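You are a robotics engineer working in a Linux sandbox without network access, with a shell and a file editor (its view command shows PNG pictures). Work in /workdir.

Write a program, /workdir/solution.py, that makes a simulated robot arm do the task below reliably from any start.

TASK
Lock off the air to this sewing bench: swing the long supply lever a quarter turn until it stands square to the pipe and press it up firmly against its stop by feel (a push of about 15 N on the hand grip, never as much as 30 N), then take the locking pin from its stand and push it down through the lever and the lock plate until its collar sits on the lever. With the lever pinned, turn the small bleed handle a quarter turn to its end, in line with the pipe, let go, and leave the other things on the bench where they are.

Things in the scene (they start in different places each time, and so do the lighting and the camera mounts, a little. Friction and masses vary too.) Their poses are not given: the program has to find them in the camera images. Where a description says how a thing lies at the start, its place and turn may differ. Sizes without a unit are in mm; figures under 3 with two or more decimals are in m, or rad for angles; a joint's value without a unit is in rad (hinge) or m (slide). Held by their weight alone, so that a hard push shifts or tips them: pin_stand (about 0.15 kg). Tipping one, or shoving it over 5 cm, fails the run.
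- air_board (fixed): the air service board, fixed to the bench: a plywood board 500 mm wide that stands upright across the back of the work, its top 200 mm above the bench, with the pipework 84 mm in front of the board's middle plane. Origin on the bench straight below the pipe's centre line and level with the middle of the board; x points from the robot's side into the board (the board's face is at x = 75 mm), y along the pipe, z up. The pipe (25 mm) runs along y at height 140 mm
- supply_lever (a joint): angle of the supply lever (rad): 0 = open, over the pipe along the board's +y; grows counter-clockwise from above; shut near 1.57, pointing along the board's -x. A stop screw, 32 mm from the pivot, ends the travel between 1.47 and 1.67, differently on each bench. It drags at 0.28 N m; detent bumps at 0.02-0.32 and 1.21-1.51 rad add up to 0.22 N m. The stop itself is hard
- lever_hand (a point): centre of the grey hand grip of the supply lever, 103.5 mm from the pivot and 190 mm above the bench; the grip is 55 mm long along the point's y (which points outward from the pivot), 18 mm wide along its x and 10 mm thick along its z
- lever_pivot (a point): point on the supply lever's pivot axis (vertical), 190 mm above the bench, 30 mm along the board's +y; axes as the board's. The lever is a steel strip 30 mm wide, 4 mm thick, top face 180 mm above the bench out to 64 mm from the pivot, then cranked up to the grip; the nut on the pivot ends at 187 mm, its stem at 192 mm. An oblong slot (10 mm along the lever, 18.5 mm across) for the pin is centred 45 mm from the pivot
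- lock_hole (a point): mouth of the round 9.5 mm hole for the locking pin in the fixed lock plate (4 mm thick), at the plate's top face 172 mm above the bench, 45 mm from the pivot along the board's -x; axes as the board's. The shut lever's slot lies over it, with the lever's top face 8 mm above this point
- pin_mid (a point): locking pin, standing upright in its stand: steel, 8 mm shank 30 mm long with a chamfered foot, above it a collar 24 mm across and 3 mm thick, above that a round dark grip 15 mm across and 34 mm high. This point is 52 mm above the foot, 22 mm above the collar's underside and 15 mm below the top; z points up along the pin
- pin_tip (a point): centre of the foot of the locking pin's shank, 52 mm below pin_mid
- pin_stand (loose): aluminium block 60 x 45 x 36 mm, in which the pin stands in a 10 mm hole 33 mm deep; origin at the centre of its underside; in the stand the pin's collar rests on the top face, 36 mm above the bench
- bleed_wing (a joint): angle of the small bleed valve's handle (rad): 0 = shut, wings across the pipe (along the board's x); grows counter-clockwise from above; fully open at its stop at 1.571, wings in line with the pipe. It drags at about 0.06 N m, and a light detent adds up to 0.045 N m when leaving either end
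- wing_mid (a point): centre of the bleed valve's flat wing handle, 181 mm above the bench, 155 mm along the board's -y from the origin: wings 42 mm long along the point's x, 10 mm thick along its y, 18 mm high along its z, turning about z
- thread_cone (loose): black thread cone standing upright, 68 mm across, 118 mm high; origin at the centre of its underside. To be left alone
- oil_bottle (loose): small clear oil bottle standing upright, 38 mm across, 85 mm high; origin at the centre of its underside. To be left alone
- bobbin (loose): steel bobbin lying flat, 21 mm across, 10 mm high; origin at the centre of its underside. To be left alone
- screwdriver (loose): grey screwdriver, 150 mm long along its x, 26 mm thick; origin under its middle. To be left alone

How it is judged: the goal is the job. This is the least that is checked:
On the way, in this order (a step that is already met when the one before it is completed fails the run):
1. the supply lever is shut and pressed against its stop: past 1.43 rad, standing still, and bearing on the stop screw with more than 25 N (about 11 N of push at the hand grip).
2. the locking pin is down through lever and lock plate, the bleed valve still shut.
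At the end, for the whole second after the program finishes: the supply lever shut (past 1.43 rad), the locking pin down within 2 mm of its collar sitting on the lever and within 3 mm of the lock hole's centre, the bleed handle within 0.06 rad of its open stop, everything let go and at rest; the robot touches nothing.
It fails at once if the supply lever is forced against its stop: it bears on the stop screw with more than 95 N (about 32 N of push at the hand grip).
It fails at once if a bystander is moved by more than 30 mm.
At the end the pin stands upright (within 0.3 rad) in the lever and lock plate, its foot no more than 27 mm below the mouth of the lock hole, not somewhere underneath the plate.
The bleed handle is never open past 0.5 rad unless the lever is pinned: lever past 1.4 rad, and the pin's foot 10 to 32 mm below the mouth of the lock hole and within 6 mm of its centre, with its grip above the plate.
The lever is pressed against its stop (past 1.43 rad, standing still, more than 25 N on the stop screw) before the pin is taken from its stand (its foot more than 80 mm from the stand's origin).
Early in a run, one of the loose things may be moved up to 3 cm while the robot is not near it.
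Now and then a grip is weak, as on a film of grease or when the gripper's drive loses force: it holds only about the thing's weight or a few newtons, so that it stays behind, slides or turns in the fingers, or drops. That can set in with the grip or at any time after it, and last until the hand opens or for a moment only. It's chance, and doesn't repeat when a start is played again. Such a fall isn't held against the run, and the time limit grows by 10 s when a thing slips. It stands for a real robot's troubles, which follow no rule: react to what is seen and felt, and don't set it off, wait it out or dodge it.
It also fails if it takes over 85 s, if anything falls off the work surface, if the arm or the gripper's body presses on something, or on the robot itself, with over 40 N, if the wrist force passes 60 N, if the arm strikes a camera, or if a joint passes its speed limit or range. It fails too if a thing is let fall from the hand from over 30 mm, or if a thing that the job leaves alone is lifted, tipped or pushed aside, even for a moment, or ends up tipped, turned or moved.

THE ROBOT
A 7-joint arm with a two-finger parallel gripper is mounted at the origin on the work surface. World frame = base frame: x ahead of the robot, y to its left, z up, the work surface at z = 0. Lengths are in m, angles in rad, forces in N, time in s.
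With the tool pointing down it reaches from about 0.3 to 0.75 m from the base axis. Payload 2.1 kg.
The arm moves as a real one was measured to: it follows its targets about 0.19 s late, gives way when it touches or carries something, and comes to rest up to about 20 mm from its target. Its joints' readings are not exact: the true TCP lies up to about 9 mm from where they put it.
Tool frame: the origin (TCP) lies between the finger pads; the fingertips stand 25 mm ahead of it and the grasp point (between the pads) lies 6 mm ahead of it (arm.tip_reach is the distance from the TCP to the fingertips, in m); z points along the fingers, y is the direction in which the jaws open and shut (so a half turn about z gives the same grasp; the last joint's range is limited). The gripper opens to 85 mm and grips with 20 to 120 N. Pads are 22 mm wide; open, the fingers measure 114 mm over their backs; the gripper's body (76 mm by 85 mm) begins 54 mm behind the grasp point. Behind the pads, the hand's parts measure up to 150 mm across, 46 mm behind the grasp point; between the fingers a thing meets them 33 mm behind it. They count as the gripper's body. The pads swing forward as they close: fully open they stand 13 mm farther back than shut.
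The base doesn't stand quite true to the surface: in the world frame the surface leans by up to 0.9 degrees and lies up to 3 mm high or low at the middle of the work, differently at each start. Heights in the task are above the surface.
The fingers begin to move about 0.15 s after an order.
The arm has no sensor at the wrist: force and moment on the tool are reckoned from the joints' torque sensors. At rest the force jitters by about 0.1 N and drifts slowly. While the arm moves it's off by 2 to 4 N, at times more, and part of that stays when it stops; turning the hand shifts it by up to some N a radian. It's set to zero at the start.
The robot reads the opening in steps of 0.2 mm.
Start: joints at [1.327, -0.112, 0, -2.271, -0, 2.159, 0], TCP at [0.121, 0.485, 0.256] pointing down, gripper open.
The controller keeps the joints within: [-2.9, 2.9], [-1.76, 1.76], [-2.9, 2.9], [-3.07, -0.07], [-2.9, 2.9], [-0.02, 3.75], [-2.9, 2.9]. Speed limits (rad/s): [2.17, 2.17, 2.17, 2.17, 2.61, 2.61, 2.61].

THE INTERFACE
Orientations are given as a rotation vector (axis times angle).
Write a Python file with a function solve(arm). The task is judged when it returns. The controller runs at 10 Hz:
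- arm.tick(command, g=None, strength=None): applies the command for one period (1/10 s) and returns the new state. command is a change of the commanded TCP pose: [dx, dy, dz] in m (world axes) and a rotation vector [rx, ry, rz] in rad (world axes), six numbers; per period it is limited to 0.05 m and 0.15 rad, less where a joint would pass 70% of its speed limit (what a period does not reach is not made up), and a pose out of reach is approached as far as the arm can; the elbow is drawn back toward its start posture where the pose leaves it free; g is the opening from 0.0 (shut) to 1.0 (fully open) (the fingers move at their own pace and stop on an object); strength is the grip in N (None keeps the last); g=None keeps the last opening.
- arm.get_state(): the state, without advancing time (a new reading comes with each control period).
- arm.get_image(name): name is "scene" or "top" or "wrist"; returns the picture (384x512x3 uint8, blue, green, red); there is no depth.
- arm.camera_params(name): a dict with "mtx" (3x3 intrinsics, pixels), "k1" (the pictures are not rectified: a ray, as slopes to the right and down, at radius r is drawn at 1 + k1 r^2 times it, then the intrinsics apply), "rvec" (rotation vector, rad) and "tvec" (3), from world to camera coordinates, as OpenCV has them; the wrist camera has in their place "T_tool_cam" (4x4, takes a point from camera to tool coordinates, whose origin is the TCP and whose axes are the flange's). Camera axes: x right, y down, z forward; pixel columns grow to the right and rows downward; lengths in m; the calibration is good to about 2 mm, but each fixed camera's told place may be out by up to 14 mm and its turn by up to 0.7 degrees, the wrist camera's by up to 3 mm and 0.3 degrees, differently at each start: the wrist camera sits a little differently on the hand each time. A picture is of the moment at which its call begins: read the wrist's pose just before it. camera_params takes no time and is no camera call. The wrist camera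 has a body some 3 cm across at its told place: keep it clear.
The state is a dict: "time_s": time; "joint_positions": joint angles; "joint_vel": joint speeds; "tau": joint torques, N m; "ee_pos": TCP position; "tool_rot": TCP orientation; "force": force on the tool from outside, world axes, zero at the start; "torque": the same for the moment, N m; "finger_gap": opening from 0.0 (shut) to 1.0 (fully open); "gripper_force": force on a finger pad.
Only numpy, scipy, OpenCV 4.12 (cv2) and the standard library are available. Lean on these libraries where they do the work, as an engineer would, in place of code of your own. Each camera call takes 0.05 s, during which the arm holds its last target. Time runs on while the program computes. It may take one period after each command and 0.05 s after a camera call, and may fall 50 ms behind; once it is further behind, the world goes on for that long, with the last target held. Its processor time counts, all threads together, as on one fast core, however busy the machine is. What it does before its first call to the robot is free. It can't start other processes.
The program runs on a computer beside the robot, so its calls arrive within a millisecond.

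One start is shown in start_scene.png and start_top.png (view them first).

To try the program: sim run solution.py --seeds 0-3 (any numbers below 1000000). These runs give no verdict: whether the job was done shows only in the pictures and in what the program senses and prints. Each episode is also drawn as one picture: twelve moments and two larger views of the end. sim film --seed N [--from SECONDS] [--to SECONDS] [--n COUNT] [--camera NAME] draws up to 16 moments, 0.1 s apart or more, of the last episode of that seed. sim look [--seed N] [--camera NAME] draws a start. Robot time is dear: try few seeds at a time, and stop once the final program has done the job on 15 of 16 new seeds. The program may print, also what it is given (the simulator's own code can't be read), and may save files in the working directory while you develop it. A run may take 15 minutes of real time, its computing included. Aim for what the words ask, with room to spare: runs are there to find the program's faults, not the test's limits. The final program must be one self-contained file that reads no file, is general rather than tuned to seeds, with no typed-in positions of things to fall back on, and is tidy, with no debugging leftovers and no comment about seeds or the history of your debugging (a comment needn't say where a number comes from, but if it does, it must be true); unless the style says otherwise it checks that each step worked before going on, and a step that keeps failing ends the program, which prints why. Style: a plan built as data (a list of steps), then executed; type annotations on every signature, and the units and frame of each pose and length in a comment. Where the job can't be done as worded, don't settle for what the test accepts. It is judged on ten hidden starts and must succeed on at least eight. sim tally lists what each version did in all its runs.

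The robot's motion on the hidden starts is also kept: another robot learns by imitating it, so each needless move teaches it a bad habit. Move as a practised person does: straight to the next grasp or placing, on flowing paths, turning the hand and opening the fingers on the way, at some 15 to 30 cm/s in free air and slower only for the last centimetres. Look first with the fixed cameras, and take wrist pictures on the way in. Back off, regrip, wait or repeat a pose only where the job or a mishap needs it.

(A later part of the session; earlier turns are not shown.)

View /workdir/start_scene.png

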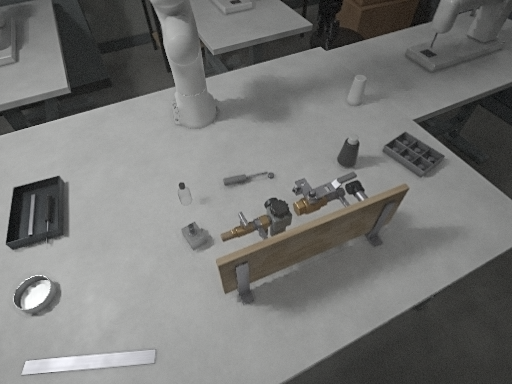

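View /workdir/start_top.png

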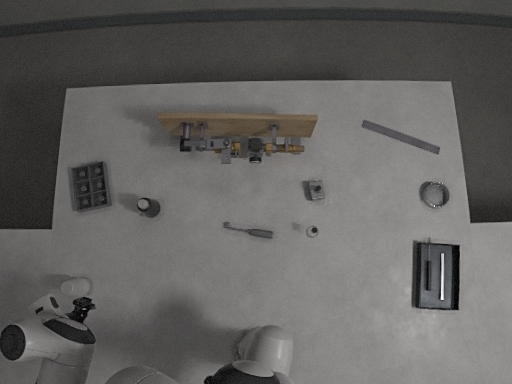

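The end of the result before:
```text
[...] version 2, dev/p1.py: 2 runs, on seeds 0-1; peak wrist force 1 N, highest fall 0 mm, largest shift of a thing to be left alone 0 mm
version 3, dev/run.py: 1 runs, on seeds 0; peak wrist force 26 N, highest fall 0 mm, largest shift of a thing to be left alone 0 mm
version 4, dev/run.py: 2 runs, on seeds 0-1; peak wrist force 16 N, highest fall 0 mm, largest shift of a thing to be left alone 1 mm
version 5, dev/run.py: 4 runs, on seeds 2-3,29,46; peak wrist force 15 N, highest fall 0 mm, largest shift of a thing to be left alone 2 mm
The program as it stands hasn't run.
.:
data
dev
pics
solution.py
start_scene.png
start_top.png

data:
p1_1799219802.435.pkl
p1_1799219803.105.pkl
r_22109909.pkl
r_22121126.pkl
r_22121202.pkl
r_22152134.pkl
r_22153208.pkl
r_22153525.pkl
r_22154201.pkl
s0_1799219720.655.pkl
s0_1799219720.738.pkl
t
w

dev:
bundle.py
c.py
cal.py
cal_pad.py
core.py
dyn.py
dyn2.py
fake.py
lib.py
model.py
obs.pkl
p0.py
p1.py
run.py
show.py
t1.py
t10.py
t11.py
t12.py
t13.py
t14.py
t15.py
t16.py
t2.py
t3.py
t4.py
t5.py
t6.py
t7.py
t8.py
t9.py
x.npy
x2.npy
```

View /workdir/start_scene.png

```bash
cd /workdir; ls pics; cat dev/dyn.py dev/dyn2.py dev/c.py dev/t16.py; nproc; sim film --seed 46 --from 8 --to 16 --n 12
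```

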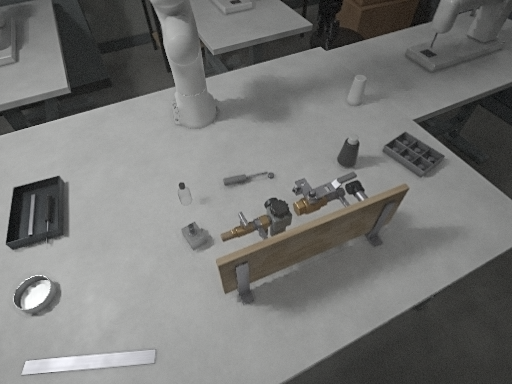

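```text
film_11_2.png
film_11_29.png
film_11_3.png
film_11_46.png
film_4_0.png
film_4_1.png
film_5_0.png
film_7_0.png
film_7_1.png
look_1.png
look_10.png
look_11.png
look_12.png
look_13.png
look_14.png
look_2.png
look_3.png
look_4.png
look_5.png
look_6.png
look_7.png
look_8.png
look_9.png
from c import *
from lib import *
L=.107+.1484
MS=[4.97,.647,3.229,3.588,1.226,1.667,.736+1.1]
COM=[(.0039,.0021,-.0476),(-.0031,-.0287,.0035),(.0275,.0393,-.0665),(-.0532,.1044,.0275),(-.012,.0411,-.0384),(.0601,-.0141,-.0105),(0,0,.125)]
IN=[.01,.02,.03,.025,.03,.005,.012]
def mass(q):
    T=np.eye(4);O=[];Z=[];M=np.zeros((7,7))
    for i,((a,d,al),t) in enumerate(zip(DH,q)):
        ca,sa,ct,st=np.cos(al),np.sin(al),np.cos(t),np.sin(t)
        T=T@np.array([[ct,-st,0,a],[st*ca,ct*ca,-sa,-sa*d],[st*sa,ct*sa,ca,ca*d],[0,0,0,1]])
        O.append(T[:3,3]);Z.append(T[:3,2]);c=T[:3,3]+T[:3,:3]@COM[i]
        Jv=np.cross(Z,c-np.array(O)).T;Jw=np.array(Z).T
        M[:i+1,:i+1]+=MS[i]*Jv.T@Jv+IN[i]*Jw.T@Jw
    return M
KQ=np.array([40,30,50,25,35,25,10.]);KD=np.array([4,6,5,5,3,2,1.])
# params: kx,kr,dx,dr,arm,delay, f7, b7, visc7, payload, kq7scale
X0=np.r_[400,15,37,2,.1,.02,[.4,1.2,.4,1.1,.6,.8,.4],np.zeros(7),np.ones(7)*.5,2.,np.ones(7)]
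def mats(X,J,M):
    A=J[:3].T@J[:3];B=J[3:].T@J[3:];I=np.eye(7)
    K=I*(KQ*X[:,28:35])[:,None]+X[:,0,None,None]*A+X[:,1,None,None]*B
    D=I*(KD+X[:,20:27])[:,None]+X[:,2,None,None]*A+X[:,3,None,None]*B
    return K,D,M+I*X[:,4,None,None],X[:,13:20]-X[:,27:28]*J[2]
def step(q,v,fr,c,K,M,Ai,b,f,dt):
    v0=np.einsum('bij,bj->bi',Ai,np.einsum('bij,bj->bi',M,v)+dt*(np.einsum('bij,bj->bi',K,c-q)+b+fr))
    for it in range(2):
      for j in range(7):
        n=np.clip(fr[:,j]-v0[:,j]/(dt*Ai[:,j,j]),-f[:,j],f[:,j]);v0+=Ai[:,:,j]*(dt*(n-fr[:,j]))[:,None];fr[:,j]=n
    return q+v0*dt,v0
def prep(T):
    t=np.array([s['time_s'] for _,_,s in T]);Q=np.array([s['joint_positions'] for _,_,s in T]);QC=[]
    for p,y,s in T:
        q=s['joint_positions'].copy()
        for _ in range(3):
            pp,R,J=fk(q,L);q+=np.linalg.pinv(J)@np.r_[p-pp,((down(y) if np.isscalar(y) else y)*Rot.from_matrix(R).inv()).as_rotvec()]
        QC.append(q)
    return t,Q,np.array(QC),[fk(q,L)[2] for q in Q],[mass(q) for q in Q]
def simulate(X,D_):
    t,Q,QC,Js,Ms=D_;n=len(X);q=np.tile(Q[0],(n,1));v=q*0;fr=q*0;out=[q*0];dt=.0125
    for i in range(1,len(t)):
        J=Js[i];K,D,M,b=mats(X,J,Ms[i]);Ai=np.linalg.inv(M+dt*D+dt*dt*K)
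        N=np.eye(7)-np.linalg.pinv(J)@J
        ns=int(round((t[i]-t[i-1])/dt))
        for k in range(ns):
            tt=t[i-1]+(k+1)*dt
            a=np.clip((tt-(t[i]-.1)-X[:,5:6])/.05+.5,0,1)
            c=QC[i]*a+QC[i-1]*(1-a)
            c=c+(q-c)@N
            q,v=step(q,v,fr,c,K,M,Ai,b,X[:,6:13],dt)
        q=q+(Q[i]-q)@N
        out.append((q-Q[i]))
    return np.einsum('tij,tbj->bti',np.array(Js),np.array(out))*np.r_[1e3,1e3,1e3,200,200,200]
if __name__=='__main__':
  SC=np.r_[200,8,20,1,.1,.03,np.ones(7)*.3,np.ones(7)*.2,np.ones(7)*2,1,np.ones(7)*.2]
  for f in sorted(glob.glob('../data/p1_*')):
    D_=prep(pickle.load(open(f,'rb'))['t']);x=X0.copy()
    for it in range(10):
        Xs=np.vstack([x,x+np.diag(SC*.03)]);r=simulate(Xs,D_).reshape(len(Xs),-1)
        Jc=(r[1:]-r[0]).T/.03;w=1/np.sqrt(1+abs(r[0]))
        Jw=Jc*w[:,None]
        dx=np.linalg.solve(Jw.T@Jw+np.eye(len(x))*13,-Jw.T@(r[0]*w)-3*(x-X0)/SC)
        if it in(0,9):print(it,r[0].reshape(-1,6).std(0))
        x=x+dx*SC;x[4]=max(x[4],.02)
    print(x[:6],'\nf',x[6:13],'\nb',x[13:20],'\nvisc',x[20:27],x[27],'\nkq',x[28:]);np.save('x.npy',x)
from dyn import *
from show import load
def seg(d,fn,stop):
    T=[(r['sent'][0],r['sent'][1],r['s']) for r in d['t'] if r['fn'] and r['fn'][0] in fn]
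    return T[:stop] if stop else T
DS=[]
for k in('1126','1202'):
    d=load(k);DS+=[prep(seg(d,['shut_lever'],33)),prep(seg(d,['take_pin','insert_pin'],-12))]
SC=np.r_[200,8,20,1,.1,.03,np.ones(7)*.3,np.ones(7)*.2,np.ones(7)*2,1,np.ones(7)*.2]
X0=np.load('x.npy');x=X0.copy();x[6:13]=[.3,.74,.35,.84,.45,1.05,.34];X0=x.copy()
for it in range(10):
    Xs=np.vstack([x,x+np.diag(SC*.03)]);r=np.concatenate([simulate(Xs,D_).reshape(len(Xs),-1) for D_ in DS],1)
    Jc=(r[1:]-r[0]).T/.03;w=1/np.sqrt(1+abs(r[0]));Jw=Jc*w[:,None]
    dx=np.linalg.solve(Jw.T@Jw+np.eye(len(x))*13,-Jw.T@(r[0]*w)-3*(x-X0)/SC)
    if it in(0,9):print(it,r[0].reshape(-1,6).std(0))
    x=x+dx*SC;x[4]=max(x[4],.02)
print(x[:6],'\nf',x[6:13],'\nb',x[13:20],'\nvisc',x[20:27],x[27],'\nkq',x[28:]*KQ);np.save('x2.npy',x)
import pickle,glob,numpy as np,cv2
from scipy.spatial.transform import Rotation as Rot
np.set_printoptions(precision=4,suppress=True,linewidth=160)
from show import *
for k in('2134','4201'):
    d=load(k);B=[f for f in d['fits'] if f['place']=='place_board' and f['t']<6][-1]['state'];st=[f for f in d['fits'] if f['place']=='place_stand' and f['t']<13.7 and f['share']>.6][-1]['state'];b=S.place_board(B)[0]
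    print(B,S.apply(np.linalg.inv(b),st[:3]))
    for lean in(0,.15,.3,.45):
        print([round(1e3*S.clearance(b,s,S.raised(s,.14),S.HAND_POINTS)) for s in [np.r_[st[:3]+[0,0,.062],B[5]+t,-lean,0] for t in(0,.4,-.4,.8,-.8,1.2,-1.2)]])
4
picture: /workdir/pics/part_0_46.png
```

View /workdir/pics/part_0_46.png

```bash
cd /workdir/dev; python3 t16.py; python3 show.py 2134 t 8 14.5; python3 show.py 4201 t 10 15
```

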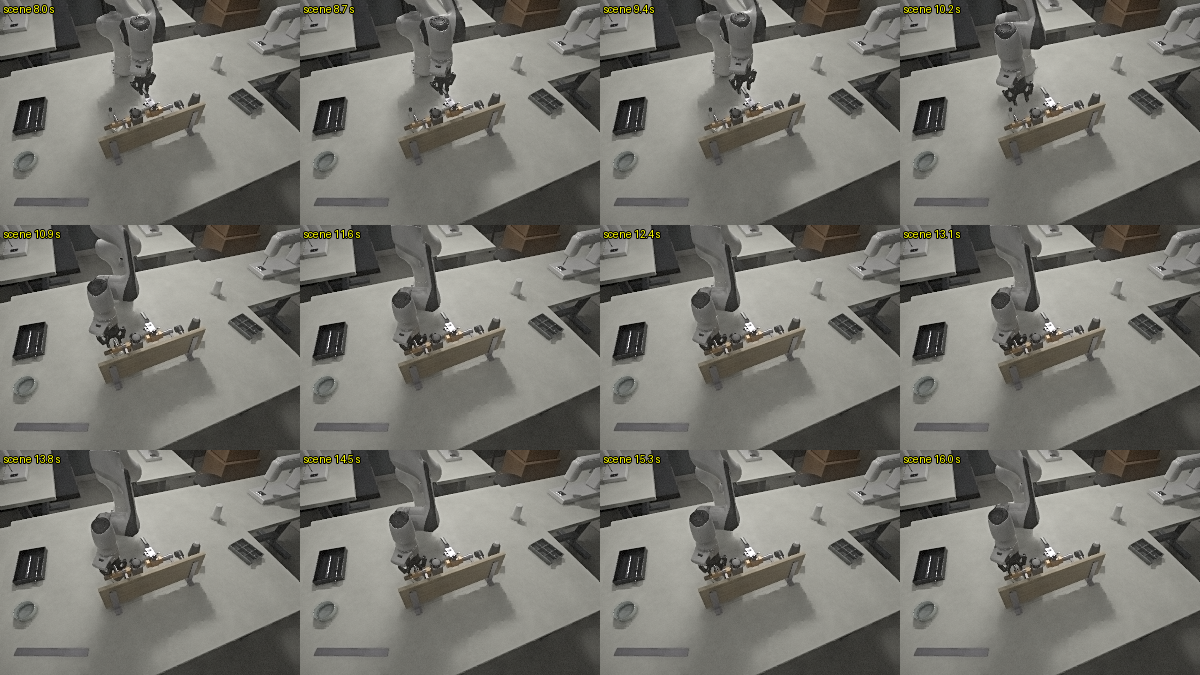

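```text
[ 0.532  -0.0251  0.1836 -0.0171 -0.0116  0.0489  0.057  -0.    ] [-0.0599 -0.1491  0.0025]
[0, 0, 0, 0, 0, 0, 0]
[0, 0, 0, 0, 0, 0, 0]
[2, 0, 0, 0, 0, 0, 0]
[3, 3, 0, 0, 0, 0, 0]
[ 0.5479 -0.1069  0.1873 -0.0272 -0.0148 -0.0897  0.0085 -0.    ] [-0.0707 -0.0676  0.0013]
[0, 0, 0, 0, 0, 0, 0]
[0, 0, 0, 0, 0, 0, 0]
[0, 0, 0, 0, 0, 0, 0]
[0, 0, 0, 0, 0, 0, 0]
8.00 shut_l [428.8  -8.8 204.3] [ 0.213 -0.     0.007] [ 0.6 -8.8 -0.   8.8] [ 4.6 12.3 -3.7] -0.23 g22.6 6 p9.1
8.10 shut_l [428.8  -8.8 204.3] [ 0.215 -0.001  0.008] [ 0.6 -8.8 -0.   7.4] [ 4.9 12.9 -3.6] -0.24 g22.6 6 p9.6
8.20 shut_l [428.8  -8.9 204.3] [ 0.216 -0.001  0.009] [ 0.6 -8.8 -0.   7.6] [ 4.5 13.6 -3.7] -0.23 g22.6 6 p10.0
8.30 shut_l [428.8  -8.9 204.3] [ 0.216 -0.001  0.01 ] [ 0.6 -8.9  0.   8. ] [ 4.4 13.8 -3.5] -0.26 g22.6 6 p10.2
8.40 shut_l [428.8  -8.9 204.3] [ 0.216 -0.001  0.01 ] [ 0.6 -8.9  0.   8. ] [ 4.3 14.  -3.5] -0.24 g22.6 6 p10.2
8.50 shut_l [428.8  -8.9 204.3] [ 0.217 -0.001  0.01 ] [ 0.6 -8.9  0.   8. ] [ 4.6 13.9 -3.3] -0.23 g22.6 6 p10.3
8.60 shut_l [428.8  -8.9 204.3] [ 0.216 -0.001  0.01 ] [-0.  -0.1  0.   0.1] [ 3.9 12.8 -3.5] -0.19 g22.6 6 p9.4
8.70 shut_l [428.8  -8.6 204.4] [ 0.213 -0.001  0.012] [ 0.  -0.3 -0.   3.9] [ 3.2  7.2 -4.2] -0.15 g22.6 3 p3.1
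8.80 shut_l [428.8  -8.1 204.4] [ 0.212 -0.001  0.012] [-0.  -0.8 -0.1  4.4] [ 1.6  2.6 -2.6] -0.09 g22.6 1 p0.0
8.90 shut_l [428.8  -7.8 204.5] [ 0.213 -0.001  0.009] [-0.1 -1.1 -0.2  3.1] [1.2 0.5 1. ] 0.01 g28.4 0 p0.0
9.00 shut_l [428.8  -8.6 204.6] [ 0.212 -0.001  0.008] [-0.1 -0.4 -0.3  4.5] [1.3 0.6 1. ] 0.04 g43.2 0 p0.0
9.10 take_p [428.8  -9.5 204.6] [ 0.21  -0.001  0.007] [-0.1  0.6  3.4  6.4] [2.2 0.5 0.5] 0.03 g44.9 0 p0.0
9.20 take_p [429.1  -9.9 205.2] [ 0.21  -0.001  0.006] [-0.3  0.9 10.2  6.9] [2.1 1.  1. ] 0.06 g44.9 0 p0.0
9.30 take_p [429.4  -9.6 208.5] [ 0.211 -0.001  0.005] [-0.6  0.6 16.2  5.6] [ 1.3  0.  -0.5] 0.01 g44.9 0 p0.0
9.40 take_p [429.8  -9.2 215.4] [0.212 0.001 0.004] [ 0.9 -5.9 18.6 -2.1] [ 1.4  0.  -1.2] -0.01 g44.9 0 p0.0
9.50 take_p [430.8 -11.  224.9] [0.212 0.    0.004] [  3.2 -14.5  14.7 -11.7] [ 1.2  1.1 -0.5] 0.02 g44.9 0 p0.0
9.60 take_p [432.7 -17.  234.9] [ 0.209 -0.004  0.004] [  6.3 -24.7   4.5 -25.8] [1.3 1.3 0.9] 0.03 g44.9 0 p0.0
9.70 take_p [435.8 -27.6 241.4] [ 0.2   -0.009  0.003] [ 10.  -36.1  -6.7 -38.3] [1.6 1.7 0.3] 0.07 g44.9 0 p0.0
9.80 take_p [438.9 -43.6 242.7] [ 0.183 -0.013  0.005] [ 13.6 -41.8 -14.8 -43.6] [1.5 0.9 1.4] 0.01 g44.9 0 p0.0
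9.90 take_p [442.9 -64.4 239.2] [ 0.162 -0.016  0.006] [ 16.9 -44.2 -20.6 -46.1] [0.9 0.7 1.1] 0.03 g44.9 0 p0.0
10.05 take_p [450.6 -98.2 228.1] [ 0.13  -0.017  0.004] [ 20.1 -45.6 -23.3 -49.7] [1.3 0.3 0.1] 0.04 g44.9 0 p0.0
10.15 take_p [ 456.7 -119.3  219.4] [ 0.11  -0.015 -0.001] [ 19.2 -41.1 -21.2 -46.1] [1.8 0.8 0.9] 0.02 g44.9 0 p0.0
10.30 take_p [ 465.6 -151.7  205.4] [ 0.076 -0.01  -0.   ] [ 15.1 -24.8 -23.2 -26.7] [ 2.1 -0.7  0.2] 0.04 g44.9 0 p0.0
10.40 take_p [ 470.7 -166.5  195.9] [ 0.059 -0.009  0.002] [ 10.2 -11.3 -25.  -10.4] [ 2.6 -0.5  0.9] 0.04 g44.9 0 p0.0
10.55 take_p [ 474.  -177.7  176.7] [ 0.049 -0.007  0.002] [  7.3  -2.9 -33.    0. ] [ 1.6 -0.9  0.2] -0.01 g44.9 0 p0.0
10.65 take_p [ 476.2 -179.8  163.5] [ 0.047 -0.008  0.001] [  5.2  -2.3 -35.6   1.6] [2.  0.7 2.2] 0.08 g44.9 0 p0.0
10.80 take_p [ 477.7 -181.7  138.6] [ 0.048 -0.006 -0.   ] [  3.7  -1.9 -31.3   1.3] [ 1.4 -0.8  1. ] -0.03 g44.9 0 p0.0
10.90 take_p [ 478.  -182.7  123.2] [ 0.048 -0.005 -0.001] [  3.4  -1.1 -24.1   1.3] [0.8 0.5 0.4] 0.04 g44.9 0 p0.0
11.05 take_p [ 477.7 -183.5  103. ] [ 0.048 -0.    -0.002] [  3.9   0.3 -17.9   0.5] [ 1.7  0.5 -0.3] 0.06 g44.9 0 p0.0
11.15 take_p [ 478.1 -183.2   93.7] [ 0.049  0.001 -0.003] [  3.6   0.4 -16.    0.2] [2.2 0.  1.2] 0.03 g44.9 0 p0.0
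11.30 take_p [ 478.8 -182.    81.6] [ 0.05   0.001 -0.004] [  3.2   0.2 -12.3  -0.9] [1.8 0.2 0.2] 0.04 g44.9 0 p0.0
11.40 take_p [ 478.7 -181.4   75.5] [ 0.05   0.002 -0.004] [ 3.2 -0.1 -6.6 -1. ] [0.6 0.4 1.5] 0.06 g44.9 0 p0.0
11.55 take_p [ 478.3 -181.5   69.2] [ 0.05   0.004 -0.004] [ 3.8  0.4 -0.4 -1. ] [2.1 0.5 0.7] 0.05 g44.9 0 p0.0
11.65 take_p [ 478.4 -181.8   68.2] [ 0.049  0.006 -0.003] [ 3.8  0.9  0.7 -0.3] [-0.   1.   0.8] 0.10 g44.9 0 p0.0
11.80 take_p [ 478.6 -182.6   68.4] [ 0.048  0.005 -0.003] [3.7 1.9 0.6 1.3] [-0.1 -0.  -0. ] 0.05 g44.9 0 p0.0
11.90 take_p [ 478.6 -182.6   68.4] [ 0.047  0.005 -0.003] [3.6 2.  0.6 1.4] [-0.3 -0.4  0.6] 0.03 g44.9 0 p0.0
12.05 take_p [ 478.5 -182.3   68.4] [ 0.047  0.006 -0.001] [3.6 2.  0.7 1.7] [-1.5 -0.2  0.9] 0.05 g44.9 0 p0.0
12.15 take_p [ 478.4 -182.2   68.4] [0.047 0.006 0.001] [3.7 1.9 0.8 2. ] [-1.5 -0.5  0.9] 0.02 g44.9 0 p0.0
12.30 take_p [ 478.3 -181.9   68.3] [0.045 0.007 0.003] [3.6 1.8 1.  3.8] [-1.2  0.4 -0.1] 0.07 g44.9 0 p0.0
12.40 take_p [ 478.2 -181.7   68.3] [0.043 0.007 0.004] [3.6 1.6 1.1 5.4] [-1.7 -0.1  0.4] 0.05 g44.9 0 p0.0
12.55 take_p [ 478.1 -181.4   68.2] [0.04  0.008 0.006] [3.7 1.3 1.3 8.6] [-1.6 -0.1  2. ] 0.05 g44.9 0 p0.0
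12.65 take_p [ 478.  -181.2   68.2] [0.039 0.009 0.008] [3.8 1.1 1.4 9.5] [-2.3 -0.4  2.5] 0.03 g44.9 0 p0.0
12.80 take_p [ 478.  -181.    68.1] [0.039 0.009 0.009] [ 3.7  0.9  1.6 10. ] [-1.6 -0.4  1.8] 0.03 g44.9 0 p0.0
12.90 take_p [ 478.  -181.2   68.1] [0.041 0.009 0.008] [3.7 1.1 1.7 8.3] [-1.8  0.1  1.8] 0.07 g44.9 0 p0.0
13.05 take_p [ 477.8 -181.7   68.1] [0.041 0.011 0.005] [3.9 1.6 1.8 7.8] [-1.9 -0.6  1.4] 0.05 g44.9 0 p0.0
13.15 take_p [ 477.8 -181.6   68. ] [0.041 0.011 0.006] [3.9 1.5 1.9 8.2] [-2.3 -0.5  2.1] 0.03 g44.9 0 p0.0
13.30 take_p [ 477.8 -181.2   67.9] [0.04  0.01  0.009] [3.8 1.1 2.1 8.9] [-1.5 -0.1  2.4] 0.04 g44.9 0 p0.0
13.40 take_p [ 477.9 -181.2   67.8] [0.04 0.01 0.01] [3.7 1.  2.1 9.3] [-2.2  0.1  2.3] 0.05 g44.9 0 p0.0
13.55 take_p [ 477.8 -181.5   67.9] [0.042 0.011 0.007] [3.8 1.4 2.1 7.1] [-2.4 -0.7  2.1] 0.01 g44.9 0 p0.0
13.65 take_p [ 477.7 -181.8   67.9] [0.043 0.012 0.006] [3.9 1.7 2.1 6.2] [-2.  -0.7  1.8] 0.02 g44.9 0 p0.0
13.80  [ 477.7 -181.6   67.8] [0.042 0.011 0.007] [-0.  -0.2  0.1  0.5] [-1.8  0.4  1.2] 0.08 g44.9 0 p0.0
13.90 take_p [ 477.7 -181.7   67.7] [0.041 0.011 0.008] [0.4 0.1 2.9 1.8] [2.2 0.2 0.3] 0.05 g42.1 0 p0.0
14.05 take_p [ 477.7 -182.1   68.3] [0.042 0.012 0.008] [ 1.6  1.1 12.5  2.7] [ 1.  -0.   0.6] 0.06 g44.9 0 p0.0
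14.15 take_p [ 477.3 -182.1   70.6] [0.044 0.016 0.008] [ 2.9  1.5 18.4  3.2] [-1.4 -0.5 -1.1] 0.03 g44.9 0 p0.0
14.30 take_p [ 477.2 -182.2   79.5] [0.045 0.018 0.007] [ 4.1  2.1 18.8  3.7] [-1.3  0.5 -1.1] 0.10 g44.9 0 p0.0
14.40 take_p [ 477.6 -182.3   86.9] [0.046 0.016 0.007] [ 3.9  2.2 12.7  3.2] [-2.  -0.4  0.2] 0.06 g44.9 0 p0.0
10.10 take_p [ 456.1 -113.4  242.5] [ 0.018 -0.013  0.007] [ 13.9 -45.  -15.6 -74.7] [ 0.8 -6.8  0.6] -0.62 g44.9 0 p0.0
10.20 take_p [ 459.  -133.2  239.2] [-0.016 -0.014  0.006] [ 13.7 -35.3 -20.1 -58.2] [ 0.6 -6.8  0.5] -0.67 g44.9 0 p0.0
10.35 take_p [ 464.2 -163.1  227.6] [-0.06  -0.012  0.002] [ 10.9 -14.6 -28.6 -29.5] [ 0.3 -9.6  0.8] -0.74 g44.9 0 p0.0
10.45 take_p [ 467.8 -173.9  216.3] [-0.078 -0.011  0.002] [  7.4  -3.8 -33.2 -11.6] [ 0.2 -9.6  1.7] -0.80 g44.9 0 p0.0
10.60 take_p [ 471.6 -179.5  192.9] [-0.088 -0.008  0.   ] [  3.5   1.8 -39.4  -1.7] [ 0.7 -8.5 -1.1] -0.75 g44.9 0 p0.0
10.70 take_p [ 473.4 -179.7  175.9] [-0.09  -0.009 -0.   ] [  1.7   2.  -38.3  -0.1] [-0.5 -7.6  0.9] -0.66 g44.9 0 p0.0
10.85 take_p [ 472.9 -178.3  146.8] [-0.087 -0.005 -0.002] [  1.1   1.1 -32.4  -2.3] [ 0.1 -7.8 -0.7] -0.69 g44.9 0 p0.0
10.95 take_p [ 472.9 -176.9  130.5] [-0.086 -0.004 -0.002] [  0.5   0.1 -26.   -3.3] [-0.2 -8.6  0.5] -0.79 g44.9 0 p0.0
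11.10 take_p [ 471.2 -176.2  108.9] [-0.086 -0.001 -0.003] [  1.1   0.1 -20.9  -3.5] [-0.6 -8.2 -0.2] -0.74 g44.9 0 p0.0
11.20 take_p [ 470.6 -176.4   98.6] [-0.087 -0.001 -0.003] [  1.8   0.6 -18.   -2.9] [ 0.1 -8.8 -0.3] -0.78 g44.9 0 p0.0
11.35 take_p [ 469.9 -175.9   84.7] [-0.086 -0.    -0.004] [  2.7   0.9 -12.7  -3.3] [ 0.4 -7.6  0.8] -0.69 g44.9 0 p0.0
11.45 take_p [ 470.  -175.2   78.1] [-0.086  0.    -0.004] [ 2.6  0.5 -6.7 -4. ] [ 0.1 -8.1  1. ] -0.73 g44.9 0 p0.0
11.60 take_p [ 469.7 -174.5   71.4] [-0.084  0.003 -0.005] [ 3.4  0.6 -0.3 -5.2] [ 0.2 -8.8  0.4] -0.79 g44.9 0 p0.0
11.70 take_p [ 469.7 -174.9   70.4] [-0.085  0.004 -0.004] [ 3.5  1.1  0.7 -4.5] [-0.2 -8.8 -0.3] -0.76 g44.9 0 p0.0
11.85 take_p [ 471.9 -175.5   71.8] [-0.087  0.    -0.005] [ 1.7  2.  -0.5 -3.1] [-0.8 -7.7 -0.6] -0.70 g44.9 0 p0.0
11.95 take_p [ 472.  -175.    71.8] [-0.086  0.001 -0.005] [ 1.7  1.6 -0.5 -3.4] [-1.8 -8.2 -0.2] -0.71 g44.9 0 p0.0
12.10 take_p [ 472.1 -174.6   71.7] [-0.086  0.001 -0.004] [ 1.8  1.5 -0.4 -3.4] [-3.  -7.5  0.5] -0.65 g44.9 0 p0.0
12.20 take_p [ 472.1 -174.6   71.7] [-0.087  0.001 -0.004] [ 1.8  1.6 -0.3 -2.5] [-2.9 -7.7  0.2] -0.68 g44.9 0 p0.0
12.35 take_p [ 472.  -174.4   71.5] [-0.09   0.001 -0.003] [ 1.9  1.7 -0.2  0.4] [-2.5 -8.3 -0.2] -0.71 g44.9 0 p0.0
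12.45 take_p [ 472.  -174.1   71.2] [-0.091  0.001 -0.002] [1.9 1.5 0.  1.3] [-2.4 -8.6  0.6] -0.74 g44.9 0 p0.0
12.60 take_p [ 472.  -173.5   70.9] [-0.092  0.002 -0.001] [2.  1.  0.4 2. ] [-2.3 -8.3  0.6] -0.69 g44.9 0 p0.0
12.70 take_p [ 472.  -173.2   70.7] [-0.093  0.003 -0.   ] [2.1 0.6 0.6 3. ] [-2.3 -8.8  0.2] -0.79 g44.9 0 p0.0
12.85 take_p [ 471.7 -173.    70.7] [-0.094  0.007  0.002] [2.5 0.3 0.6 4.6] [-2.5 -8.1  1. ] -0.71 g44.9 0 p0.0
12.95 take_p [ 471.6 -172.9   70.6] [-0.094  0.007  0.002] [2.6 0.2 0.7 4.8] [-1.3 -8.4  1.1] -0.75 g44.9 0 p0.0
13.10 take_p [ 471.6 -172.7   70.2] [-0.095  0.008  0.003] [2.6 0.  1.1 5.7] [-2.8 -8.7  1.3] -0.74 g44.9 0 p0.0
13.20 take_p [ 471.5 -172.7   70. ] [-0.097  0.009  0.004] [ 2.7 -0.1  1.3  7.2] [-2.4 -8.6  0.9] -0.75 g44.9 0 p0.0
13.35 take_p [ 471.5 -172.5   70. ] [-0.097  0.009  0.006] [ 2.6 -0.2  1.3  7.7] [-1.8 -8.9  0.6] -0.77 g44.9 0 p0.0
13.45 take_p [ 471.5 -172.5   69.9] [-0.098  0.009  0.007] [ 2.6 -0.3  1.3  8.1] [-1.5 -8.6  0.3] -0.74 g44.9 0 p0.0
13.60 take_p [ 471.4 -172.5   69.9] [-0.097  0.01   0.007] [ 2.7 -0.3  1.3  7. ] [-2.4 -8.3 -0.1] -0.72 g44.9 0 p0.0
13.70 take_p [ 471.3 -172.6   70. ] [-0.094  0.011  0.006] [ 2.7 -0.1  1.3  4.8] [-3.1 -8.3  0.3] -0.70 g44.9 0 p0.0
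13.85  [ 471.3 -172.6   70. ] [-0.094  0.011  0.006] [ 0.   0.   0.  -0.2] [-2.6 -8.   0.2] -0.72 g44.9 0 p0.0
13.95 take_p [ 471.3 -172.7   69.9] [-0.095  0.011  0.007] [0.3 0.1 2.8 0.8] [-0.5 -8.1 -0.2] -0.74 g42.1 0 p0.0
14.10 take_p [ 471.2 -173.    70.2] [-0.094  0.011  0.006] [ 1.3  0.3 12.8  1.5] [-1.1 -8.6 -1. ] -0.78 g44.9 0 p0.0
14.20 take_p [ 471.  -173.    72.2] [-0.092  0.015  0.006] [ 2.3  0.2 18.6  0.3] [-2.5 -8.2 -1.8] -0.73 g44.9 0 p0.0
14.35 take_p [ 470.7 -172.6   80.9] [-0.09   0.019  0.006] [ 3.5 -0.1 19.   0.1] [-4.2 -8.5 -1. ] -0.75 g44.9 0 p0.0
14.45 take_p [ 470.8 -172.6   88. ] [-0.089  0.018  0.005] [ 3.4 -0.2 12.9 -0.9] [-4.4 -8.6 -1.3] -0.75 g44.9 0 p0.0
14.60 take_p [ 471.2 -172.8   97.1] [-0.09   0.015  0.007] [ 3.1 -0.   4.2  0.3] [-5.  -7.1 -1.1] -0.63 g44.9 0 p0.0
14.70 take_p [ 471.6 -173.3  100. ] [-0.091  0.012  0.007] [2.7 0.5 1.4 1.5] [-3.9 -7.7  0.5] -0.67 g44.9 0 p0.0
14.85 take_p [ 472.  -173.5  100.5] [-0.093  0.011  0.007] [2.  0.3 1.2 3.3] [-3.8 -7.9  1.2] -0.70 g44.9 0 p0.0
14.95 take_p [ 471.9 -173.5  100.5] [-0.093  0.011  0.007] [ 1.8 -0.  -1.3  3.7] [-3.8 -7.7  1.2] -0.67 g44.9 0 p0.0
```

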